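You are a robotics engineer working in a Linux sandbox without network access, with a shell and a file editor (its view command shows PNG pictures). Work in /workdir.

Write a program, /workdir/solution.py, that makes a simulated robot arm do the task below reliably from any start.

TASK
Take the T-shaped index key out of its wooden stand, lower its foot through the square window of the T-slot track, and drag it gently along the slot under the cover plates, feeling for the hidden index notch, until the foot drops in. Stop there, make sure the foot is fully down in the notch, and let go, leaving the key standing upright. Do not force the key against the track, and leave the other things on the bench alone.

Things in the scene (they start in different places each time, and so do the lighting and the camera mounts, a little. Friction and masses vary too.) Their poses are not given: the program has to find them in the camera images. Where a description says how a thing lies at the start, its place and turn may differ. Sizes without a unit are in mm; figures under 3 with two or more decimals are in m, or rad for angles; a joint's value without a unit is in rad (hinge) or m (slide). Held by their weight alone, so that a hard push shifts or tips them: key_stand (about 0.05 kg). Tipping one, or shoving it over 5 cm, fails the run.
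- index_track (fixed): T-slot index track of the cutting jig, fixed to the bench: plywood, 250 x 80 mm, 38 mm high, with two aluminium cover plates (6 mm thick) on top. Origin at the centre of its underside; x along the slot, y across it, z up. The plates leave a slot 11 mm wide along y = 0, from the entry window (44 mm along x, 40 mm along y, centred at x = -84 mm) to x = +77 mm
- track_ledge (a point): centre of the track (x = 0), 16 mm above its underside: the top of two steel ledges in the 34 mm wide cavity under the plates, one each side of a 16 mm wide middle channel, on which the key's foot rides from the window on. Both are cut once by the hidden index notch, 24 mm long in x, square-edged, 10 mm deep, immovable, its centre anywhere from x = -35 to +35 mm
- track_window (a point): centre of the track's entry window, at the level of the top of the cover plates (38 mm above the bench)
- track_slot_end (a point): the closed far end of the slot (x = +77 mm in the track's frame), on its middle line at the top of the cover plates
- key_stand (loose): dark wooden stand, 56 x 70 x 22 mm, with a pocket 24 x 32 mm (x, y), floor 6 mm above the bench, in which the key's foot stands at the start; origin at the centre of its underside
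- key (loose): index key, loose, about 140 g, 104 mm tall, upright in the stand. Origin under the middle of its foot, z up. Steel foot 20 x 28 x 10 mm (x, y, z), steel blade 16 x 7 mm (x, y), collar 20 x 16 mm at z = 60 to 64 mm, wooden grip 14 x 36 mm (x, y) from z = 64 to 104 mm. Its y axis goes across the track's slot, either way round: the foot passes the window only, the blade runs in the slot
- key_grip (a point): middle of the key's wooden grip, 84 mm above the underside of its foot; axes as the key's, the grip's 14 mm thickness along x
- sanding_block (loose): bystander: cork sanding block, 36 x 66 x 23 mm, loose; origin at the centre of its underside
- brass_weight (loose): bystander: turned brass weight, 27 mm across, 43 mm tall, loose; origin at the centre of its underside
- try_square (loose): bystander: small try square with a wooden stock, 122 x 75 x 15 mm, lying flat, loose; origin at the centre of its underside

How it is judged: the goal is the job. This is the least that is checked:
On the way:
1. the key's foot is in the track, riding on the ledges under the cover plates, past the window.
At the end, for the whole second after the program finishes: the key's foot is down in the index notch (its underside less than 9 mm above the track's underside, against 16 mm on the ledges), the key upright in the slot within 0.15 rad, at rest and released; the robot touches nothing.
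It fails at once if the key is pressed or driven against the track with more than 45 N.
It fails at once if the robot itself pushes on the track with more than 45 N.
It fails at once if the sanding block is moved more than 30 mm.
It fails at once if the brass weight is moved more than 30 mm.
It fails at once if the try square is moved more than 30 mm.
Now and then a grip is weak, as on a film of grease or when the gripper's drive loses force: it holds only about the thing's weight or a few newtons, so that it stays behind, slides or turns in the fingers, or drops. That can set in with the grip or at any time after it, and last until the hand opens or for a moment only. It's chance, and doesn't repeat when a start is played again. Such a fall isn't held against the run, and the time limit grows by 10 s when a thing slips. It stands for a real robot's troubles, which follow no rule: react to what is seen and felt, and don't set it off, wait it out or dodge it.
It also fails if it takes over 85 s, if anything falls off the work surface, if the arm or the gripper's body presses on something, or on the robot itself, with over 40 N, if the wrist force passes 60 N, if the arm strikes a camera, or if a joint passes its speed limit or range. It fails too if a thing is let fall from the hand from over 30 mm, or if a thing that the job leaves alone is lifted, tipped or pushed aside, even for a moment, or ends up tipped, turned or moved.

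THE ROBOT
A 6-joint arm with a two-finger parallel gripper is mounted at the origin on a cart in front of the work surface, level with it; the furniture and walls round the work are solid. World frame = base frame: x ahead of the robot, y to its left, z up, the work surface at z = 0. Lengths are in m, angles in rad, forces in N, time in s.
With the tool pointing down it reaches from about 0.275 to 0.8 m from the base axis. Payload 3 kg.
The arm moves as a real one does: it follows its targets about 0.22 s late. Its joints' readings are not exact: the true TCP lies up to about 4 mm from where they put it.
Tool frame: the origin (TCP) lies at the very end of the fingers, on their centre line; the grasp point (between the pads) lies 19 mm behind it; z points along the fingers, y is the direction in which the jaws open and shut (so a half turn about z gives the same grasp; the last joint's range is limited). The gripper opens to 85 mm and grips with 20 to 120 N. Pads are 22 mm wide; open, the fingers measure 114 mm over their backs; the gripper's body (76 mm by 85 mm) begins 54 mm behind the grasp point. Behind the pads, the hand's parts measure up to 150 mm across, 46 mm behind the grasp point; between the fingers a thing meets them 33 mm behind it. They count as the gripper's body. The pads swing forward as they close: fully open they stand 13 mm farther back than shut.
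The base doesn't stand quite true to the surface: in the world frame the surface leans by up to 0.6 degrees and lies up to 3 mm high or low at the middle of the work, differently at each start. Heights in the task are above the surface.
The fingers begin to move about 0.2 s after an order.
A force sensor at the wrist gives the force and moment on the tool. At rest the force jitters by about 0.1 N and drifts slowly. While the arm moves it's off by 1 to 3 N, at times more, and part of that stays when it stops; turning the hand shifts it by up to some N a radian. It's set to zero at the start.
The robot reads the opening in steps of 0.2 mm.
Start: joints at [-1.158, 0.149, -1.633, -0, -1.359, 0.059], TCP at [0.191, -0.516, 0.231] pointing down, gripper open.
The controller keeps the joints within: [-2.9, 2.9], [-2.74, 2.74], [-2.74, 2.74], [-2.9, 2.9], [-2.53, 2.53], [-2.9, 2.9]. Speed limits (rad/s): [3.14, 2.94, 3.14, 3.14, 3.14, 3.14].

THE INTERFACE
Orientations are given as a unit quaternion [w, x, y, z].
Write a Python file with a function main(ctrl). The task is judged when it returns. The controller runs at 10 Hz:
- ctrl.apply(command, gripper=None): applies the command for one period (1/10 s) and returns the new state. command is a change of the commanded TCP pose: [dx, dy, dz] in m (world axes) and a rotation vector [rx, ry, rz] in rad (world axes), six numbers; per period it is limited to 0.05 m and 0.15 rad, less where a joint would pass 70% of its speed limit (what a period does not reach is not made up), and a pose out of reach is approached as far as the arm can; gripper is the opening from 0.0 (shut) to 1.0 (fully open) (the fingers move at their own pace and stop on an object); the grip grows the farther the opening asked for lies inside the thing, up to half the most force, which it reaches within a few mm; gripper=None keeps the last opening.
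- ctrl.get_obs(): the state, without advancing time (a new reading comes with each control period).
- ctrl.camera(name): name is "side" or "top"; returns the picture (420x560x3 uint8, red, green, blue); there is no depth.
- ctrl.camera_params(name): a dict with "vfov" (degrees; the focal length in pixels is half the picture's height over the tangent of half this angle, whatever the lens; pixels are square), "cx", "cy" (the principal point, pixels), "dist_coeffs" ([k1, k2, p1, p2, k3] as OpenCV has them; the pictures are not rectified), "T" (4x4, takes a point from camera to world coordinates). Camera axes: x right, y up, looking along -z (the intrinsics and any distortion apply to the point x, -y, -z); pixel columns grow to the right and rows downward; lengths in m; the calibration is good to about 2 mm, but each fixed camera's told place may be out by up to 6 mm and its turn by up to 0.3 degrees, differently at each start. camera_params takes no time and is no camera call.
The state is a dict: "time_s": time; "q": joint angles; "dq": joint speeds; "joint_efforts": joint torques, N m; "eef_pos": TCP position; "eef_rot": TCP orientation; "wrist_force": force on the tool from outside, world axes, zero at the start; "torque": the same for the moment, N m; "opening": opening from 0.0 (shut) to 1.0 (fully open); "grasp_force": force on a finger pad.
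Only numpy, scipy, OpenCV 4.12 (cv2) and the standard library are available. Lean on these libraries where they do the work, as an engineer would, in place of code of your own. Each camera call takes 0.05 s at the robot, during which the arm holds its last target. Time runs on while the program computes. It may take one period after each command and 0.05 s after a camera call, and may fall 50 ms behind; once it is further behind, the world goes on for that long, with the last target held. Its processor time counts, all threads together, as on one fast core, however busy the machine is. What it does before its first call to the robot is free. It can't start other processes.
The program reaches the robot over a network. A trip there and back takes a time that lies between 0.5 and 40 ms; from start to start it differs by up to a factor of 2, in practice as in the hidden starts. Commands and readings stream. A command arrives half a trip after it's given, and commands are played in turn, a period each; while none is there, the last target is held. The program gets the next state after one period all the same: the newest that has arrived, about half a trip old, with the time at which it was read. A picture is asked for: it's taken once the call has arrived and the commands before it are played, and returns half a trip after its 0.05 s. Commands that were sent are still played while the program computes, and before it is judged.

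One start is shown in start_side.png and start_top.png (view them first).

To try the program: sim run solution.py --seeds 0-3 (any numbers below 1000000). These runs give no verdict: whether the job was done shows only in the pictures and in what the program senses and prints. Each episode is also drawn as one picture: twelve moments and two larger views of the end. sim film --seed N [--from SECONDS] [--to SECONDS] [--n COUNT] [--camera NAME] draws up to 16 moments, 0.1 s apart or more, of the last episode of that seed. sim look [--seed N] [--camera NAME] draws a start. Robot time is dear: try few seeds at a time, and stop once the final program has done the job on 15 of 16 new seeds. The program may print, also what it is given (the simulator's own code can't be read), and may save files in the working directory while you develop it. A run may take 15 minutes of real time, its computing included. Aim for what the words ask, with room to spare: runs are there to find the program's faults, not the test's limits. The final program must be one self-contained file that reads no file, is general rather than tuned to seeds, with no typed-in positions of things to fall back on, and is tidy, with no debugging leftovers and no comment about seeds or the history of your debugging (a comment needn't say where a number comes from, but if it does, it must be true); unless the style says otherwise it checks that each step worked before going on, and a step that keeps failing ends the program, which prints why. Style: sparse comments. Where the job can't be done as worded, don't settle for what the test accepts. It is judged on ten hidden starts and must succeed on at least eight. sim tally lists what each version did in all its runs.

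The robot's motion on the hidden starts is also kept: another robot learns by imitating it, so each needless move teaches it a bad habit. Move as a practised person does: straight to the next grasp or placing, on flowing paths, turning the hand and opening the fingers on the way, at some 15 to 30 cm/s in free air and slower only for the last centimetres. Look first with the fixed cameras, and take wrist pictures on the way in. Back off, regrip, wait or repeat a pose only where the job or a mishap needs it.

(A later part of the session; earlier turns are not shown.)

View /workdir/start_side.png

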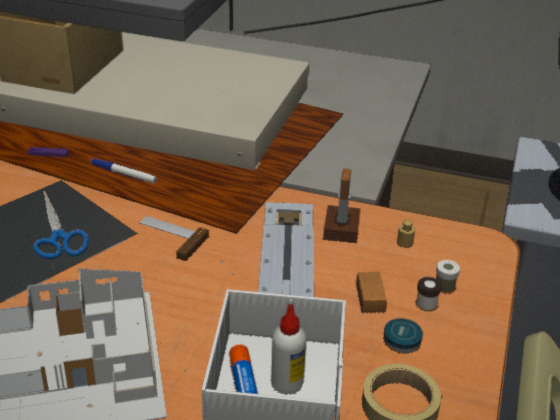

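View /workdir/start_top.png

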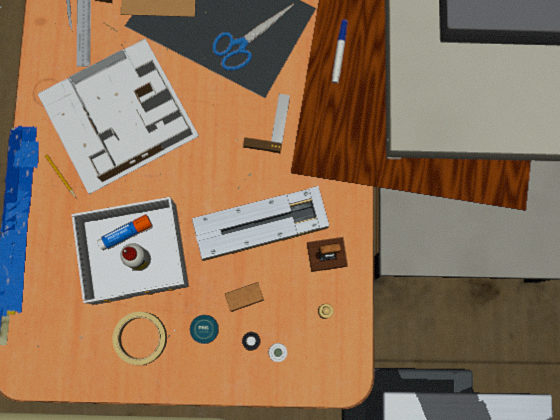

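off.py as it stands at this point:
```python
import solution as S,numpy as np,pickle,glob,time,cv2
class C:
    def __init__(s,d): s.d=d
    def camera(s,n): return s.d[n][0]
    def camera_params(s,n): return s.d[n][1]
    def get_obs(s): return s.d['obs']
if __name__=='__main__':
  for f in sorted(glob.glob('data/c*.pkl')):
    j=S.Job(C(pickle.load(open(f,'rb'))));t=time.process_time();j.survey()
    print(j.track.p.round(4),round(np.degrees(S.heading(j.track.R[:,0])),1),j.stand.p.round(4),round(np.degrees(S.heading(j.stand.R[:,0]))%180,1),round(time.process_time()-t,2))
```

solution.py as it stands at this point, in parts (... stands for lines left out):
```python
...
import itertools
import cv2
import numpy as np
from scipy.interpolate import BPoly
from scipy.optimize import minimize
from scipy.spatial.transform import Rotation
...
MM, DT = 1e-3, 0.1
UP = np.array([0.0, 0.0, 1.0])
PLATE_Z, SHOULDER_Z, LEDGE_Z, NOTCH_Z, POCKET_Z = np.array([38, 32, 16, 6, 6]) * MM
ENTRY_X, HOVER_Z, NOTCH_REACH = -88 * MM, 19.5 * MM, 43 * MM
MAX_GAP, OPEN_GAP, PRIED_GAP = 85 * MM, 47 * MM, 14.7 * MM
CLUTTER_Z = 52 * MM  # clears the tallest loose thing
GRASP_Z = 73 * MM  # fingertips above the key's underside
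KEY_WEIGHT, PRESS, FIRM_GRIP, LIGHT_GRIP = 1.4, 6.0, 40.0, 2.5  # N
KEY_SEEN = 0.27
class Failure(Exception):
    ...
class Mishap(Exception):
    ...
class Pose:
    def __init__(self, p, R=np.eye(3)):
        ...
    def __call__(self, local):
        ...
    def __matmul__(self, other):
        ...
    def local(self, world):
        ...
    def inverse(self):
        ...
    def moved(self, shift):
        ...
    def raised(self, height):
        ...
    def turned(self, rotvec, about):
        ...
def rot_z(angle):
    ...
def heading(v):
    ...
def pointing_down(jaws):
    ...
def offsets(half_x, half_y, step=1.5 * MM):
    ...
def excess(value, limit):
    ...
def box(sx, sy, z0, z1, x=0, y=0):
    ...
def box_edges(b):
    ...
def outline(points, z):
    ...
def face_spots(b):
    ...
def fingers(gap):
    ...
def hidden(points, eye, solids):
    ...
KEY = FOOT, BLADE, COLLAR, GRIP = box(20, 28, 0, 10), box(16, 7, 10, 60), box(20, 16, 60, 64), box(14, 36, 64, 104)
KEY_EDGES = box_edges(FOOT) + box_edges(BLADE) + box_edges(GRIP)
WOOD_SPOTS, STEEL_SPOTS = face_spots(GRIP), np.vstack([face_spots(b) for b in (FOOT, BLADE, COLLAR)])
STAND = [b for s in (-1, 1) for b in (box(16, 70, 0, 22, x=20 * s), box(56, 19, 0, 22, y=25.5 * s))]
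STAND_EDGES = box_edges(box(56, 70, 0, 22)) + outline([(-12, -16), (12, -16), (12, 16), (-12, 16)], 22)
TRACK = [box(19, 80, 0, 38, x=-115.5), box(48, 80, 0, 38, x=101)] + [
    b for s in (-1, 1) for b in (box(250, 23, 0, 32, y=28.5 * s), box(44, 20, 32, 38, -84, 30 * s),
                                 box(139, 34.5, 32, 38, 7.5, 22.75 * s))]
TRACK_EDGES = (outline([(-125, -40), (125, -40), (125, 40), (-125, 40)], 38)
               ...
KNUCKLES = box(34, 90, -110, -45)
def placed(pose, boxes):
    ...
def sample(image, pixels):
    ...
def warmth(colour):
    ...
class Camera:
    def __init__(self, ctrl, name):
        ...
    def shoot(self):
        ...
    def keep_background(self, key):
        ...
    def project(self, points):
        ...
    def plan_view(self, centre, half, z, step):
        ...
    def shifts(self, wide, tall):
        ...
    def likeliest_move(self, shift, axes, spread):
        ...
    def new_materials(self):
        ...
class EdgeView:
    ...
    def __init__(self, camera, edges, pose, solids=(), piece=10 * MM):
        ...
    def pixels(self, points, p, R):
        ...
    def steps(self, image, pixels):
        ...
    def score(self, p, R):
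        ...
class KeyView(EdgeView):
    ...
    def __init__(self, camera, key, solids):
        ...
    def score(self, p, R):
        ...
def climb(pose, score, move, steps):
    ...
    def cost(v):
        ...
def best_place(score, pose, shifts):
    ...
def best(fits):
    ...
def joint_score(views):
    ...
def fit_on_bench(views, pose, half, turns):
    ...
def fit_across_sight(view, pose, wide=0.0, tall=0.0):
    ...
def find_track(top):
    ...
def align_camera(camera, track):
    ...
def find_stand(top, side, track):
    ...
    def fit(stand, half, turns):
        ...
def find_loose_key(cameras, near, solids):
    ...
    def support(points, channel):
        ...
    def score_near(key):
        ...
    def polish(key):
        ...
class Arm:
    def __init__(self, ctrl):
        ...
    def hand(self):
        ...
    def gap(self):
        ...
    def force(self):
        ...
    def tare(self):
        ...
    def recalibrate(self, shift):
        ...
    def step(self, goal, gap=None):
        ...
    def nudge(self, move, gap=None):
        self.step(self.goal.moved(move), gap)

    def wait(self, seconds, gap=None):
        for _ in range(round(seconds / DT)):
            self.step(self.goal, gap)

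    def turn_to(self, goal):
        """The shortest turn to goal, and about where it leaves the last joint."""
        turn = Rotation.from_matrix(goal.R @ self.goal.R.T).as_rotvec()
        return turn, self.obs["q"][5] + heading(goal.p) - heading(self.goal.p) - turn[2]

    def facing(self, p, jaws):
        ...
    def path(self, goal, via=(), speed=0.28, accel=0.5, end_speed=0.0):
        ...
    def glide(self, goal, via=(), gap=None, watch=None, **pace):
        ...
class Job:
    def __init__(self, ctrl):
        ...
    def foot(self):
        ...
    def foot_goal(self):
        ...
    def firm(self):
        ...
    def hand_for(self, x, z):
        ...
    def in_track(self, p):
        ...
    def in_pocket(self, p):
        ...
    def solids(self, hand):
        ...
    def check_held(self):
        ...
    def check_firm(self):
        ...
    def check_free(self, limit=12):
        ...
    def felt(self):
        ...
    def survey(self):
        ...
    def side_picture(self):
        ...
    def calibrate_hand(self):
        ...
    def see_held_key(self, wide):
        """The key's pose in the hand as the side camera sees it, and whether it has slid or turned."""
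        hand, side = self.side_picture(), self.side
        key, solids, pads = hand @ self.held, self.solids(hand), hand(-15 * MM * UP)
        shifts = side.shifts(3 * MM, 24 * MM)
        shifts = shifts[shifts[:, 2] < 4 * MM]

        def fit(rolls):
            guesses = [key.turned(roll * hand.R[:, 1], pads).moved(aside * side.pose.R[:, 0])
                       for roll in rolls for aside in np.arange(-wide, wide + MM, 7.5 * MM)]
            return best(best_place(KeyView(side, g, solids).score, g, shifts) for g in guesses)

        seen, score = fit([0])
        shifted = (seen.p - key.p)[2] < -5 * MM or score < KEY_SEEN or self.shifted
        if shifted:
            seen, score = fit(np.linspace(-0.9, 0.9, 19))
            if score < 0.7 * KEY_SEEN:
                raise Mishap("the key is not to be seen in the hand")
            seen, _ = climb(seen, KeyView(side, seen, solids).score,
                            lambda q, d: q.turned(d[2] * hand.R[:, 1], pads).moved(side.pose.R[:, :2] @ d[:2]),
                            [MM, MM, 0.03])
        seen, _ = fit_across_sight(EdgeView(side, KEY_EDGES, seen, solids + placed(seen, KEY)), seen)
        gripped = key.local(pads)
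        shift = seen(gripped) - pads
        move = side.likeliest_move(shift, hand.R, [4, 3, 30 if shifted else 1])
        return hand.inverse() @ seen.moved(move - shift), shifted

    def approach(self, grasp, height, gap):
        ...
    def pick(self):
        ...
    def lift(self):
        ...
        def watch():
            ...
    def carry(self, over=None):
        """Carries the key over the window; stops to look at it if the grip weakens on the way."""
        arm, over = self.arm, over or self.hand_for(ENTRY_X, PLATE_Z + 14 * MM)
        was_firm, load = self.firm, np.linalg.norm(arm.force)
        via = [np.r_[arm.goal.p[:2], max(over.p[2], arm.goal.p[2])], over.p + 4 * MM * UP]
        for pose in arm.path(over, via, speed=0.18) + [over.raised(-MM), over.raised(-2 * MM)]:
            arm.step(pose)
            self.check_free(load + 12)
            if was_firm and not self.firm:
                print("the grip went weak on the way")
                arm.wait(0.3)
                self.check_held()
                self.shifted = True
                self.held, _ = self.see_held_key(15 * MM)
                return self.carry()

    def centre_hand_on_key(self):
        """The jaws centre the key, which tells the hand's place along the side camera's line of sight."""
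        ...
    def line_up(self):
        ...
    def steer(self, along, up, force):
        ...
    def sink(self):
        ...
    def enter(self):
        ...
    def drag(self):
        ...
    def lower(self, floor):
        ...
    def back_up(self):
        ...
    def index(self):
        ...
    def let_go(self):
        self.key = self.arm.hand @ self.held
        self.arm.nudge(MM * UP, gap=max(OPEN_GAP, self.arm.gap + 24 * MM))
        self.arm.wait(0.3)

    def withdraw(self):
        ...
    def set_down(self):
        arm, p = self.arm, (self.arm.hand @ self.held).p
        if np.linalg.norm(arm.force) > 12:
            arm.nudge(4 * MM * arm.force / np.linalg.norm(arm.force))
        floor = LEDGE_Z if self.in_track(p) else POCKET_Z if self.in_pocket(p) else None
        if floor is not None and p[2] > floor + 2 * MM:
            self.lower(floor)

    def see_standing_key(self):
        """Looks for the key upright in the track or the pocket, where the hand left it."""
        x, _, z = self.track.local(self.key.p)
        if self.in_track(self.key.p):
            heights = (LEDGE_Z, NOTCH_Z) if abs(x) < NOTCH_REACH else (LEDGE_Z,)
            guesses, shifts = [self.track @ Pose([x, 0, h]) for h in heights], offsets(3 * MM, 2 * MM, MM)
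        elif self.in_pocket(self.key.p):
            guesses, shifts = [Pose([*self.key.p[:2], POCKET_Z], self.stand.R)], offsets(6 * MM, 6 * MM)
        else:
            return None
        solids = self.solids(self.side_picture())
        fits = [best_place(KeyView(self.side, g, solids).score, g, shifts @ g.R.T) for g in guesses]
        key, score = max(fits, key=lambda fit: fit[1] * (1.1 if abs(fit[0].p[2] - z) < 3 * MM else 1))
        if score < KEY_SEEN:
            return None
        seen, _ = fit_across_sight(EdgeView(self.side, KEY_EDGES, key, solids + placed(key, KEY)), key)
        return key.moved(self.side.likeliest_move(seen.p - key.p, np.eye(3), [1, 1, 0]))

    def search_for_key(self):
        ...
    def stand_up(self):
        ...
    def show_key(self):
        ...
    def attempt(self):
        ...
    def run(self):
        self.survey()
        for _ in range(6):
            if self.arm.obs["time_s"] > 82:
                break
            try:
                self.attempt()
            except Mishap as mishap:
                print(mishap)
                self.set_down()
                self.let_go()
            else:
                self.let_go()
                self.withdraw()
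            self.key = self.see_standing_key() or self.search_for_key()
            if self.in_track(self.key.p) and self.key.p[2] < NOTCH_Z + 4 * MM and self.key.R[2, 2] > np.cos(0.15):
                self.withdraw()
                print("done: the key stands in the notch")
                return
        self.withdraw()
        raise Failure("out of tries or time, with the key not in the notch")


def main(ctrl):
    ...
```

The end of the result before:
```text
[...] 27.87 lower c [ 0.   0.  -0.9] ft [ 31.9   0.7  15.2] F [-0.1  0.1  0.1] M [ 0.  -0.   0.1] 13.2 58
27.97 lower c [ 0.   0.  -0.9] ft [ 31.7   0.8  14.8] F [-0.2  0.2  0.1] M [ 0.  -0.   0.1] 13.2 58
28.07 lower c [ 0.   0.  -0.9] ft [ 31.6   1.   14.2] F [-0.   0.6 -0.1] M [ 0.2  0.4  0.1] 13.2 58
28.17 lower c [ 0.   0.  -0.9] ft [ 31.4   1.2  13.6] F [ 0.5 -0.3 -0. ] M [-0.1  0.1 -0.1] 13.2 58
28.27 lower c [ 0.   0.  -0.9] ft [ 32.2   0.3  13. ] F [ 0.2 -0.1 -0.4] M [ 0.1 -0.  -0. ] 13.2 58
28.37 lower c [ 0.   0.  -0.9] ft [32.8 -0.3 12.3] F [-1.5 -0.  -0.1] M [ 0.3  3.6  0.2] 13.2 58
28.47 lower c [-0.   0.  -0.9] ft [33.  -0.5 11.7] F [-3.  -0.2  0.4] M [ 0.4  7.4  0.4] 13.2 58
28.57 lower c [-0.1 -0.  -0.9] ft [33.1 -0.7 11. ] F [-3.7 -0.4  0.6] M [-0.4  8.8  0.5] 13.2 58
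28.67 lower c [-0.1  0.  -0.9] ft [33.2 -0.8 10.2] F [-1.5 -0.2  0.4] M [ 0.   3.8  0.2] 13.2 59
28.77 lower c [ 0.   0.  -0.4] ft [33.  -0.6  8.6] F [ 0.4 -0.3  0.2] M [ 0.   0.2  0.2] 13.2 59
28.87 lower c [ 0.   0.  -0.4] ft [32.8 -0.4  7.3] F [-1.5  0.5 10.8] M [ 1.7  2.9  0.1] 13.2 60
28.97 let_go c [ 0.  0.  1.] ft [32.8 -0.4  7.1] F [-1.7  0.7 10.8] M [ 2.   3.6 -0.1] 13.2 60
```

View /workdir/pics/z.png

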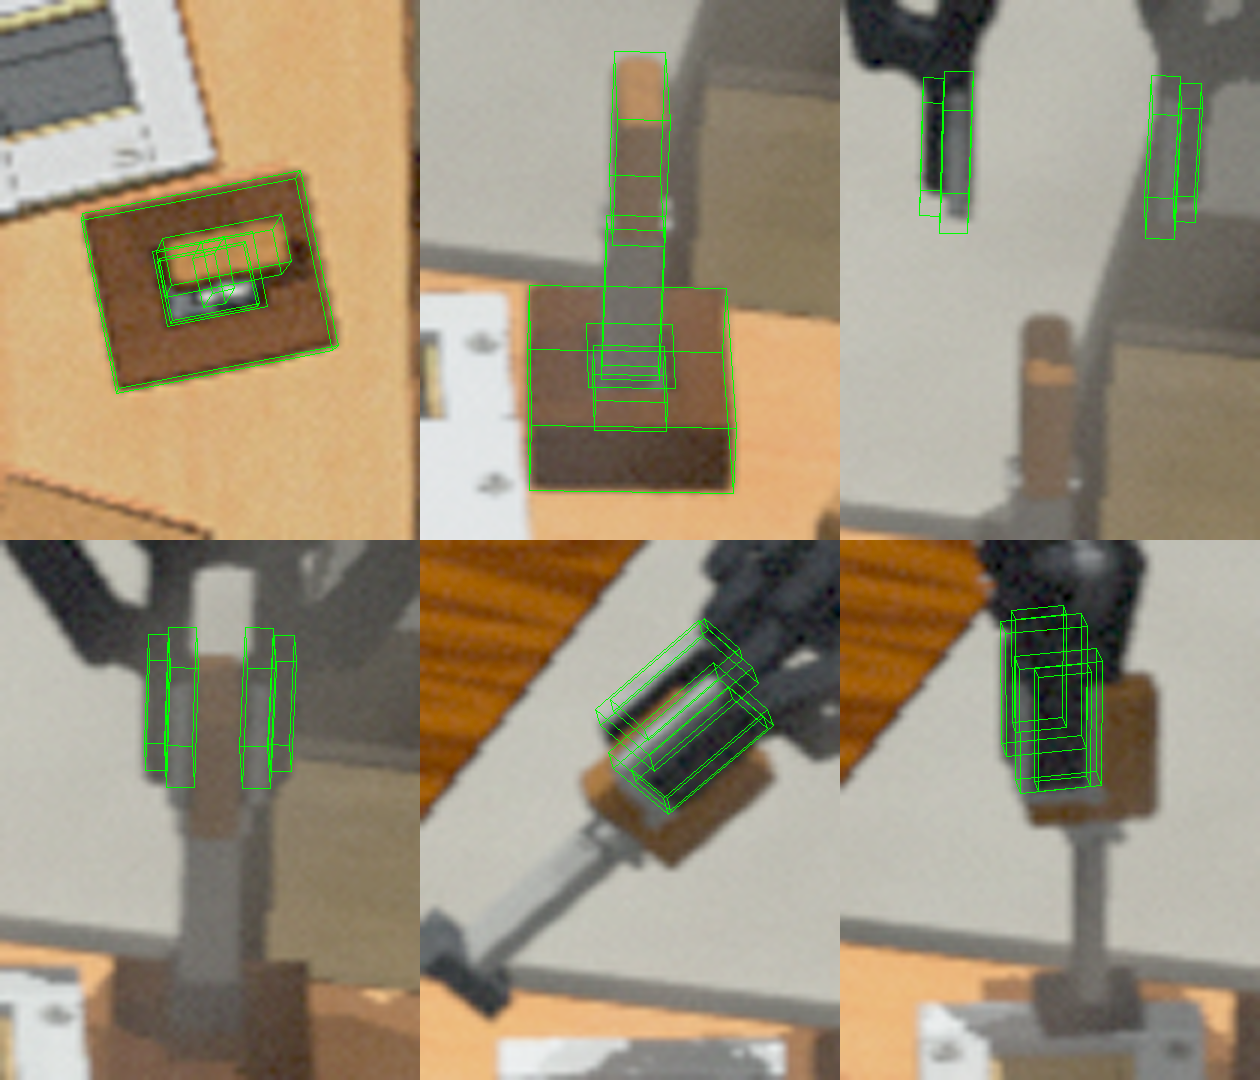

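```bash
cd /workdir && cat gf.py; ls data/r*.pkl | wc -l; cmp solution.py v_final1.py; python3 -c "
import pickle,cv2,numpy as np
r=pickle.load(open('data/r220429267.pkl','rb'))
cv2.imwrite('pics/z.png',cv2.resize(np.hstack([r['shots'][1][1],r['shots'][3][1]])[...,::-1],None,fx=1.4,fy=1.4))"
```

View /workdir/pics/z.png

```text
import pickle,glob,sys,numpy as np
for f in sorted(glob.glob('data/r*.pkl'))[-int(sys.argv[1]):]:
    r=pickle.load(open(f,'rb'));prev=None;out=[]
    for c,g,o,foot,b,n in r['log']:
        v=o['grasp_force']
        if prev is None or abs(v-prev)>8: out.append('%.1f:%d(%.1f)'%(o['time_s'],v,o['opening']*85));prev=v
    print(f,*out[1:])
55
```

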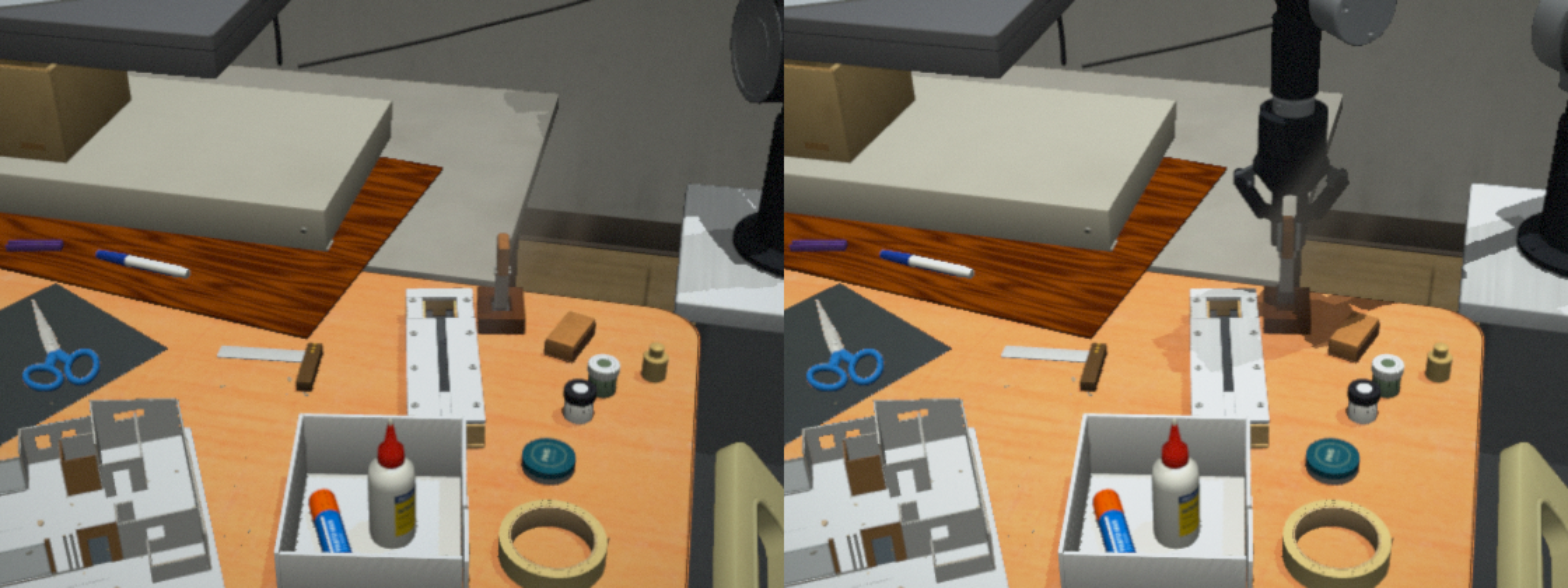

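```bash
cd /workdir && cat > hk.py <<'E'
import solution as S,numpy as np,pickle,sys,glob
from solution import *
np.set_printoptions(precision=2,suppress=True,linewidth=200)
class C:
    def __init__(s,r): s.r=r;s.i=None;s.smudge=None
    def camera(s,n):
        im=[x for x in s.r['shots'] if x[0]==n][0][1] if s.i is None else s.r['shots'][s.i][1]
        return s.smudge(im,n) if s.smudge else im
    def camera_params(s,n): return s.r['cp'][n]
    def get_obs(s): return s.r['shots'][s.i or 0][2]
def cases(smudge=None):
  for f in sorted(glob.glob('data/r*.pkl')):
    r=pickle.load(open(f,'rb'));L=r['log']
    if len(r['shots'])<5 or 'lift' not in L[r['shots'][3][3]-1][5]: continue
    c=C(r);c.smudge=smudge and smudge(r);j=Job(c)
    def at(i): c.i=i;j.arm.obs=L[r['shots'][i][3]-1][2]
    j.arm.wait=lambda *a:None
    try: j.survey();at(2);j.calibrate_hand()
    except Failure as e: print(f,e);continue
    k=[i for i,l in enumerate(L) if 'lift' in l[5]][0]
    j.arm.obs=L[k-1][2]
    along=heading(j.track.R[:,0]);skew=(heading(j.key.R[:,0])-along+np.pi/2)%np.pi-np.pi/2
    j.held=j.arm.hand.inverse()@Pose(j.key.p,rot_z(along+skew));held=j.held
    for i in (3,4):
        at(i);j.held=held;j.shifted=False;n=r['shots'][i][3]
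        if 'let_go' in sum((l[5] for l in L[k:n]),[]): break
        yield f,i,j,min(l[2]['grasp_force'] for l in L[k:n])>40
if __name__=='__main__':
  for f,i,j,firm in cases():
    hand,side=j.side_picture(),j.side;key,solids,pads=hand@j.held,j.solids(hand),hand(-15*MM*UP)
    wide=7.5*MM*(i-2);sh=side.shifts(3*MM,24*MM);sh=sh[sh[:,2]<4*MM]
    def fit(rolls,sh):
        g=[key.turned(roll*hand.R[:,1],pads).moved(a*side.pose.R[:,0]) for roll in rolls for a in np.arange(-wide,wide+MM,7.5*MM)]
        return best(best_place(KeyView(side,q,solids).score,q,sh) for q in g)
    a,s0=fit([0],sh[sh[:,2]>-5*MM]);b,s1=fit([0],sh[sh[:,2]<=-5*MM]);d,s2=fit([x for x in np.linspace(-.9,.9,19) if abs(x)>.15],sh)
    print(f[6:15],i,'firm' if firm else 'WEAK','stay %.2f slid %.2f roll %.2f'%(s0,s1,s2),'ratio %.2f'%(max(s1,s2)/s0),'jaw.sight %.2f'%abs(hand.R[:,1]@side.pose.R[:,2]),((a.p-key.p)@side.pose.R[:,:2]*1e3).round(1),'dF',(j.arm.obs['wrist_force'])[2].round(1))
E
python3 hk.py | sort -k2,3 -s
```

```text
219110516 3 firm stay 0.54 slid 0.34 roll 0.44 ratio 0.82 jaw.sight 0.34 [1.5 0. ] dF -1.9
219292875 3 firm stay 0.50 slid 0.35 roll 0.54 ratio 1.08 jaw.sight 0.07 [ 0.  -1.5] dF -1.2
219297939 3 firm stay 0.54 slid 0.33 roll 0.41 ratio 0.76 jaw.sight 0.43 [1.5 1.5] dF -1.8
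219306600 3 firm stay 0.63 slid 0.42 roll 0.45 ratio 0.72 jaw.sight 0.39 [-0.   1.5] dF -1.3
219309386 3 firm stay 0.57 slid 0.34 roll 0.64 ratio 1.12 jaw.sight 0.02 [0. 0.] dF -2.0
219398593 3 firm stay 0.54 slid 0.33 roll 0.41 ratio 0.76 jaw.sight 0.43 [1.5 1.5] dF -1.8
219408710 3 firm stay 0.63 slid 0.42 roll 0.45 ratio 0.72 jaw.sight 0.39 [-0.   1.5] dF -1.3
219417479 3 firm stay 0.50 slid 0.35 roll 0.54 ratio 1.08 jaw.sight 0.07 [ 0.  -1.5] dF -1.2
219453696 3 firm stay 0.60 slid 0.34 roll 0.53 ratio 0.89 jaw.sight 0.09 [-0.  -1.5] dF -1.2
219537066 3 firm stay 0.62 slid 0.41 roll 0.52 ratio 0.84 jaw.sight 0.11 [-1.5 -1.5] dF -1.8
219569687 3 firm stay 0.61 slid 0.38 roll 0.58 ratio 0.95 jaw.sight 0.03 [ 0.  -1.5] dF -2.4
219577680 3 firm stay 0.56 slid 0.31 roll 0.42 ratio 0.76 jaw.sight 0.39 [1.5 0. ] dF -1.5
219634834 3 firm stay 0.55 slid 0.36 roll 0.53 ratio 0.97 jaw.sight 0.25 [-0.   1.5] dF -1.6
219790764 3 firm stay 0.54 slid 0.37 roll 0.53 ratio 0.98 jaw.sight 0.25 [-0.   1.5] dF -0.9
219790925 3 firm stay 0.56 slid 0.32 roll 0.42 ratio 0.75 jaw.sight 0.39 [1.5 0. ] dF -1.6
219818432 3 firm stay 0.57 slid 0.37 roll 0.62 ratio 1.10 jaw.sight 0.04 [0. 0.] dF -1.3
219849643 3 firm stay 0.55 slid 0.33 roll 0.48 ratio 0.87 jaw.sight 0.26 [ 0.  -1.5] dF -1.8
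219929333 3 firm stay 0.56 slid 0.39 roll 0.50 ratio 0.89 jaw.sight 0.26 [-0.  -1.5] dF -1.6
219929795 3 firm stay 0.63 slid 0.44 roll 0.64 ratio 1.02 jaw.sight 0.13 [-1.5 -0. ] dF -2.3
219931558 3 firm stay 0.55 slid 0.33 roll 0.49 ratio 0.90 jaw.sight 0.23 [0. 0.] dF -1.7
219934874 3 firm stay 0.62 slid 0.42 roll 0.55 ratio 0.88 jaw.sight 0.02 [-1.5  1.5] dF -2.1
219948354 3 firm stay 0.46 slid 0.29 roll 0.53 ratio 1.16 jaw.sight 0.08 [-1.5 -0. ] dF -0.9
219950154 3 firm stay 0.50 slid 0.32 roll 0.46 ratio 0.92 jaw.sight 0.29 [-0.   1.5] dF -2.0
219955269 3 firm stay 0.54 slid 0.38 roll 0.47 ratio 0.88 jaw.sight 0.52 [-0.   1.5] dF -1.3
219967621 3 firm stay 0.63 slid 0.41 roll 0.63 ratio 1.00 jaw.sight 0.11 [-1.5  0. ] dF -1.3
219987006 3 firm stay 0.56 slid 0.41 roll 0.50 ratio 0.90 jaw.sight 0.10 [-1.5  1.5] dF -1.1
220254225 3 firm stay 0.72 slid 0.44 roll 0.78 ratio 1.09 jaw.sight 0.08 [-0.  -1.5] dF -1.8
220255417 3 firm stay 0.55 slid 0.42 roll 0.50 ratio 0.92 jaw.sight 0.10 [-1.5  1.5] dF -1.1
220331573 3 firm stay 0.70 slid 0.52 roll 0.62 ratio 0.89 jaw.sight 0.03 [-0.   1.5] dF -1.5
220429267 3 firm stay 0.20 slid 0.16 roll 0.23 ratio 1.14 jaw.sight 0.06 [-1.5 -0. ] dF -1.2
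220430693 3 firm stay 0.63 slid 0.43 roll 0.54 ratio 0.86 jaw.sight 0.38 [0. 0.] dF -0.9
219110516 4 WEAK stay 0.22 slid 0.28 roll 0.25 ratio 1.27 jaw.sight 0.83 [-18.   6.] dF 0.9
219292875 4 WEAK stay 0.15 slid 0.23 roll 0.29 ratio 1.91 jaw.sight 0.82 [-16.5   3. ] dF -0.0
219297939 4 WEAK stay 0.24 slid 0.27 roll 0.59 ratio 2.45 jaw.sight 0.79 [-4.5  3. ] dF 13.4
219306600 4 WEAK stay 0.42 slid 0.54 roll 0.38 ratio 1.28 jaw.sight 0.71 [-13.5   4.5] dF 15.6
219309386 4 WEAK stay 0.21 slid 0.22 roll 0.33 ratio 1.55 jaw.sight 0.83 [13.5  4.5] dF 0.2
219398593 4 WEAK stay 0.26 slid 0.36 roll 0.51 ratio 1.98 jaw.sight 0.83 [-10.5   6. ] dF 0.1
219408710 4 WEAK stay 0.33 slid 0.58 roll 0.39 ratio 1.78 jaw.sight 0.46 [-7.5  6. ] dF 0.3
219417479 4 WEAK stay 0.16 slid 0.19 roll 0.19 ratio 1.18 jaw.sight 0.82 [-6.   1.5] dF -0.2
219453696 4 WEAK stay 0.18 slid 0.40 roll 0.44 ratio 2.45 jaw.sight 0.28 [6. 6.] dF 0.7
219818432 4 WEAK stay 0.58 slid 0.41 roll 0.39 ratio 0.71 jaw.sight 0.46 [1.5 3. ] dF -1.5
220331573 4 WEAK stay 0.34 slid 0.43 roll 0.64 ratio 1.88 jaw.sight 0.77 [-7.5  6. ] dF 1.0
219537066 4 firm stay 0.57 slid 0.30 roll 0.35 ratio 0.62 jaw.sight 0.71 [-7.5 -1.5] dF -0.7
219569687 4 firm stay 0.54 slid 0.41 roll 0.33 ratio 0.76 jaw.sight 0.85 [-6.   1.5] dF -2.0
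219577680 4 firm stay 0.62 slid 0.42 roll 0.47 ratio 0.76 jaw.sight 0.83 [3. 0.] dF -1.2
219634834 4 firm stay 0.52 slid 0.37 roll 0.36 ratio 0.71 jaw.sight 0.75 [-12.    1.5] dF -0.7
219790764 4 firm stay 0.53 slid 0.38 roll 0.35 ratio 0.71 jaw.sight 0.75 [-12.    1.5] dF -0.7
219790925 4 firm stay 0.62 slid 0.42 roll 0.47 ratio 0.76 jaw.sight 0.83 [3. 0.] dF -1.2
219849643 4 firm stay 0.58 slid 0.34 roll 0.48 ratio 0.82 jaw.sight 0.73 [-7.5  0. ] dF -1.3
219929333 4 firm stay 0.56 slid 0.26 roll 0.52 ratio 0.93 jaw.sight 0.81 [-3. -3.] dF -1.4
219929795 4 firm stay 0.54 slid 0.40 roll 0.44 ratio 0.81 jaw.sight 0.84 [-7.5 -0. ] dF -1.5
219931558 4 firm stay 0.61 slid 0.38 roll 0.45 ratio 0.74 jaw.sight 0.82 [3. 0.] dF -0.9
219934874 4 firm stay 0.49 slid 0.42 roll 0.40 ratio 0.86 jaw.sight 0.84 [-7.5  3. ] dF -1.6
219948354 4 firm stay 0.45 slid 0.25 roll 0.39 ratio 0.86 jaw.sight 0.72 [-6.  -1.5] dF -1.0
219950154 4 firm stay 0.67 slid 0.45 roll 0.54 ratio 0.81 jaw.sight 0.83 [4.5 3. ] dF -1.3
219955269 4 firm stay 0.51 slid 0.35 roll 0.42 ratio 0.83 jaw.sight 0.79 [-0.   1.5] dF -0.9
219967621 4 firm stay 0.54 slid 0.34 roll 0.33 ratio 0.62 jaw.sight 0.83 [-1.5 -1.5] dF -1.6
219987006 4 firm stay 0.44 slid 0.24 roll 0.27 ratio 0.61 jaw.sight 0.79 [-12.  -0.] dF -1.5
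220254225 4 firm stay 0.76 slid 0.43 roll 0.55 ratio 0.72 jaw.sight 0.78 [-1.5 -3. ] dF -1.8
220255417 4 firm stay 0.43 slid 0.24 roll 0.27 ratio 0.63 jaw.sight 0.79 [-12.  -0.] dF -1.1
220429267 4 firm stay 0.38 slid 0.43 roll 0.36 ratio 1.12 jaw.sight 0.79 [12.   4.5] dF -1.5
220430693 4 firm stay 0.66 slid 0.38 roll 0.48 ratio 0.72 jaw.sight 0.81 [0. 0.] dF -1.0
```

```bash
cd /workdir && python3 - <<'E'
s=open('solution.py').read()
def rep(a,b):
    global s
    assert s.count(a)==1,a
    s=s.replace(a,b)
a=s.index("        shifts = side.shifts(3 * MM, 24 * MM)\n"); b=s.index("        seen, _ = fit_across_sight(EdgeView(side, KEY_EDGES, seen")
s=s[:a]+'''        edge_on = abs(hand.R[:, 1] @ side.pose.R[:, 2]) < 0.35  # then a turn between the pads does not show

        def fit(rolls, slide):
            shifts = side.shifts(3 * MM, slide)
            guesses = [key.turned(roll * hand.R[:, 1], pads).moved(aside * side.pose.R[:, 0])
                       for roll in rolls for aside in np.arange(-wide, wide + MM, 7.5 * MM)]
            return best(best_place(KeyView(side, g, solids).score, g, shifts[shifts[:, 2] < 4 * MM]) for g in guesses)

        seen, score = fit([0], 4.5 * MM)
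        shifted = self.shifted or not self.firm
        if shifted or 1.2 * score < max(KEY_SEEN, fit([0], 24 * MM)[1]):
            moved, moved_score = fit([0] if edge_on else np.linspace(-0.9, 0.9, 19), 24 * MM)
            if shifted and not edge_on and moved_score < 0.7 * KEY_SEEN:
                raise Mishap("the key is not to be seen in the hand")
            shifted = shifted or moved_score > max(KEY_SEEN, 1.2 * score)
            seen = moved if shifted else seen
        if shifted and not edge_on:
            seen, _ = climb(seen, KeyView(side, seen, solids).score,
                            lambda q, d: q.turned(d[2] * hand.R[:, 1], pads).moved(side.pose.R[:, :2] @ d[:2]),
                            [MM, MM, 0.03])
'''+s[b:]
rep('''    def turn_to(self, goal):''','''    def settle(self):
        """Waits, then carries on from where the hand is if the speed limits cut a move short."""
        self.wait(0.3)
        if np.linalg.norm(self.goal.p - self.hand.p) > 5 * MM:
            self.goal = self.hand

    def turn_to(self, goal):''')
rep('''                return self.carry()
''','''                return self.carry()
        if self.shifted:
            arm.settle()
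''')
rep('''    def see_standing_key(self):
        """Looks for the key upright in the track or the pocket, where the hand left it."""
        x, _, z = self.track.local(self.key.p)
''','''    def see_standing_key(self, was_held):
        """Looks for the key upright in the track or the pocket, where the hand left it."""
        x, _, z = self.track.local(self.key.p)
        captive = was_held and self.in_pocket(self.key.p) and z < POCKET_Z + 6 * MM
''')
rep('''        if score < KEY_SEEN:
            return None
''','''        if score < KEY_SEEN:
            return self.stand.raised(POCKET_Z) if captive else None
''')
rep('''                self.set_down()
                self.let_go()
            else:
                self.let_go()
                self.withdraw()
            self.key = self.see_standing_key() or''','''                self.set_down()
                was_held = self.let_go()
            else:
                was_held = self.let_go()
                self.withdraw()
            self.key = self.see_standing_key(was_held) or''')
rep('''        self.key = self.arm.hand @ self.held
        self.arm.nudge(MM * UP, gap=max(OPEN_GAP, self.arm.gap + 24 * MM))
        self.arm.wait(0.3)
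''','''        """Opens the fingers; True if the key was still between them."""
        self.key, gap = self.arm.hand @ self.held, self.arm.gap
        self.arm.nudge(MM * UP, gap=max(OPEN_GAP, gap + 24 * MM))
        self.arm.wait(0.3)
        return gap > 9 * MM
''')
open('solution.py','w').write(s)
E
cat > hk2.py <<'E'
from hk import *
import cv2,time
def mk(where,al):
    def f(r):
        rng=np.random.default_rng(1+int(r['stand'][0][0]*1e5))
        c=C(r);tr=Pose(*r['track']);st=Pose(*r['stand'])
        p={'stand':st(.06*UP),'window':tr([-.085,0,.08]),'hand':st(.125*UP)}[where]
        cen={n:Camera(c,n).project(p)+rng.normal(0,8,2) for n in('top','side')}
        def g(im,n):
            y,x=np.mgrid[:420,:560];w=np.exp(-(((x-cen[n][0])**2+(y-cen[n][1])**2)/35**2)**1.5)[...,None]
            if n=='top' and where=='hand': return im
            return np.uint8(im*(1-w)+w*((1-al)*cv2.GaussianBlur(im,(0,0),1.0)+al*150))
        return g
    return f
def run(sm):
    out={}
    for f,i,j,firm in cases(sm):
        j.shifted=not firm;t=time.process_time()
        try: h,sh=j.see_held_key(7.5*MM*(i-2));k=j.arm.hand@h;out[f[6:15],i]=(firm,sh,j.track.local(k.p)*1e3,k.R[:,2],time.process_time()-t)
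        except Mishap as e: out[f[6:15],i]=(firm,'MISHAP',np.zeros(3),UP,0)
    return out
base=run(None)
for k,v in base.items():
    if not v[0] or v[1]: print(k,v)
print('firm time',max(v[4] for v in base.values() if v[0] and not v[1]))
for where in('stand','window','hand'):
    o=run(mk(where,.4));print(where,len(o),len(base));E=[]
    for k,v in o.items():
        d=v[2]-base[k][2]
        if v[0] and k[1]==4:E.append(abs(d))
        if v[1]!=base[k][1] or (v[0] and k[1]==4 and abs(d).max()>2.5): print(' ',k,v[:2],d,v[3])
    print(' max',np.max(E,0),'med',np.median(E,0))
E
python3 hk2.py
```

```text
('219110516', 4) (False, True, array([-86.85, -11.47,  26.93]), array([-0.01, -0.01,  1.  ]), 0.6871889400000002)
('219292875', 4) (False, True, array([-86.67,  58.44,  91.66]), array([0.74, 0.06, 0.67]), 0.6739777699999996)
('219297939', 4) (False, True, array([-84.28,  15.15,  38.94]), array([ 0.28, -0.02,  0.96]), 0.670797549)
('219306600', 4) (False, True, array([-81.78, -22.35,  38.66]), array([-0.1 ,  0.02,  0.99]), 0.6851026100000004)
('219309386', 4) (False, True, array([-87.03,  22.45,  31.19]), array([0.27, 0.08, 0.96]), 0.6878044000000001)
('219398593', 4) (False, True, array([-96.14,  19.03,  38.69]), array([0.22, 0.04, 0.97]), 0.6914196600000002)
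('219408710', 4) (False, True, array([-87.16, -27.13,  39.46]), array([-0.01,  0.  ,  1.  ]), 0.6853871090000005)
('219417479', 4) (False, True, array([-86.84,  -8.71,  30.06]), array([0.09, 0.01, 1.  ]), 0.6960009300000003)
('219453696', 4) (False, True, array([-109.84,   58.4 ,   26.61]), array([-0.01, -0.  ,  1.  ]), 0.06503567999999937)
('219818432', 4) (False, True, array([-80.46,  75.75,  52.67]), array([-0., -0.,  1.]), 0.690963420000001)
('220331573', 4) (False, True, array([-81.83,  14.95,  37.53]), array([ 0.15, -0.02,  0.99]), 0.6948433899999991)
firm time 0.06641465999999951
data/r219110516.pkl cannot find the key in its stand
data/r219292875.pkl cannot find the key in its stand
data/r219297939.pkl cannot find the key in its stand
data/r219306600.pkl cannot find the key in its stand
data/r219398593.pkl cannot find the key in its stand
data/r219408710.pkl cannot find the key in its stand
data/r219417479.pkl cannot find the key in its stand
data/r219537066.pkl cannot find the key in its stand
data/r219569687.pkl cannot find the key in its stand
data/r219577680.pkl cannot find the key in its stand
data/r219634834.pkl cannot find the key in its stand
data/r219790764.pkl cannot find the key in its stand
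data/r219790925.pkl cannot find the key in its stand
data/r219849643.pkl cannot find the key in its stand
data/r219929333.pkl cannot find the key in its stand
data/r219929795.pkl cannot find the key in its stand
data/r219948354.pkl cannot find the key in its stand
data/r219955269.pkl cannot find the key in its stand
data/r219967621.pkl cannot find the key in its stand
data/r220254225.pkl cannot find the key in its stand
data/r220331573.pkl cannot find the key in its stand
data/r220430693.pkl cannot find the key in its stand
stand 18 62
  ('219987006', 4) (True, np.False_) [139.28 413.69  -0.91] [-0.01 -0.    1.  ]
  ('220255417', 4) (True, np.False_) [150.84 386.6   -1.84] [-0.01 -0.    1.  ]
  ('220429267', 4) (True, np.False_) [ -89.53 -260.59  281.58] [-0.69 -0.24  0.68]
 max [150.84 413.69 281.58] med [ 44.99 130.39   0.47]
data/r219849643.pkl cannot find the key in its stand
window 60 62
  ('219948354', 4) (True, np.True_) [6.95 6.28 6.08] [ 0.25 -0.08  0.97]
  ('220429267', 4) (True, np.True_) [-4.78  0.12 -3.54] [-0.69 -0.24  0.68]
 max [6.95 6.28 6.08] med [0.29 0.13 0.04]
data/r219849643.pkl cannot find the key in its stand
hand 60 62
  ('220429267', 4) (True, np.True_) [-6.32  0.47 -4.8 ] [-0.67 -0.22  0.71]
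 max [6.32 0.47 4.8 ] med [0.09 0.06 0.04]
```

```bash
cd /workdir && python3 - <<'E'
import pickle,numpy as np
r=pickle.load(open('data/r220429267.pkl','rb'))
im=r['shots'][3][1].astype(float).mean(2)
np.set_printoptions(linewidth=220)
print(im[110:180:4,320:400:3].astype(int))
E
cat > sm.py <<'E'
import solution as S,numpy as np,pickle,glob,cv2,sys
from solution import *
from off import C
D=[pickle.load(open(f,'rb')) for f in sorted(glob.glob('data/c*.pkl'))]
B=[]
for d in D:
    j=Job(C(d));j.survey();B.append((j.track,j.stand))
al=float(sys.argv[1])
for cam,where in [('side','stand'),('top','stand'),('side','track'),('top','track')]:
    bad=[];rng=np.random.default_rng(0)
    for n,(d,(tr,st)) in enumerate(zip(D,B)):
        p=st(.04*UP) if where=='stand' else tr([rng.uniform(-.1,.1),0,.038])
        cen=Camera(C(d),cam).project(p)+rng.normal(0,8,2);im=d[cam][0]
        y,x=np.mgrid[:420,:560];w=np.exp(-(((x-cen[0])**2+(y-cen[1])**2)/35**2)**1.5)[...,None]
        e=dict(d);e[cam]=(np.uint8(im*(1-w)+w*((1-al)*cv2.GaussianBlur(im,(0,0),.7)+al*150)),d[cam][1])
        j=Job(C(e))
        try:
            j.survey();err=np.linalg.norm(j.stand.p-st.p)*1e3,np.linalg.norm(j.track.p-tr.p)*1e3
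            if max(err)>2.5: bad.append((n,np.round(err).tolist()))
        except Failure as f: bad.append((n,str(f)[16:22]))
    print(cam,where,len(bad),len(D),bad)
E
python3 sm.py 0.35
```

```text
[[161 161 165 162 163 158  32  17   6  15  18  12  17  22  15  14  21  22  26  28  33  40  47  94  94  93  91]
 [160 161 163 162 163  67  28  20  22  16  22  15  16  17  20  11  23  22  29  34  41  46  42  65  94  92  90]
 [164 161 165 161 114  34  22  17  16  20  19  22  11  18  22  25  29  34  36  44  44  39  45  52  85  92  92]
 [149  71  78  62  48  36  20  13  13  11  21  17  13  22  22  23  30  38  44  51  50  42  49  49  55  57  49]
 [140  36  37  41  42  76 135  15   7   6  16  22  23  22  23  34  38  45  43  46  46  44  86  51  53  52  44]
 [135  24  26  27  82  66 166 137  19  25  20  14  26  24  32  38  41  42  52  47  48  94  93  53  53  45  44]
 [164  86  20  11  23  31 163 169 141  21  26  27  27  33  35  46  46  52  49  49  73  93  56  45  46  44  45]
 [167 164  78  28  16  21  31 166 168 150  18  34  33  48  56  50  54  50  92  69  94  57  46  46  47  44  70]
 [165 167 165  62  17  21  23  48 166 150  31  35 114 158 154 131  56  55  62  75  59  48  47  40  43  87  91]
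 [170 167 171 168  51  17  26  31  35  53  35  45 112 151 151 125  50  53  51  54  52  48  48  48  88  91  91]
 [169 171 171 171 166  41  27  31  33  43  46  51 124 155 150 122  54  54  57  49  49  51  46  54  58  68  79]
 [170 170 170 171 167 163  41  32  38  48  49  52  80  95  99  70  52  54  54  54  51  49  57  57  59  54  54]
 [173 169 171 169 169 167 166 163 162 121  58  57  63  70  67  56  56  53  55  57  58  54  56  56  54  50  51]
 [171 172 171 169 169 168 168 166 164 131  59  80  64  72  67  64  71  56  57  57  56  52  55  55  51  50  48]
 [172 171 171 168 171 168 166 166 161 132  56  78  63  65  63  64  73  55  57  60  55  54  52  48  46  42  40]
 [171 171 170 170 168 165 165 164 167 128  60  79  61  63  64  67  72  58  69  73  69  70  68  68  62  56  54]
 [168 167 169 167 164 163 163 164 166 139  54  78  59  64  63  68  70  60  92  90  88  91  92  87  85  86  75]
 [170 168 165 166 166 166 164 163 164 167 165  75  60  62  65  70  69  93  89  93  92  90  91  88  88  91  87]]
side stand 0 43 []
top stand 12 43 [(2, 'key in'), (9, 'key in'), (11, 'key in'), (12, 'key in'), (14, 'key in'), (19, 'key in'), (20, 'key in'), (24, 'key in'), (25, 'key in'), (28, 'key in'), (32, 'key in'), (39, 'key in')]
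side track 0 43 []
top track 0 43 []
```

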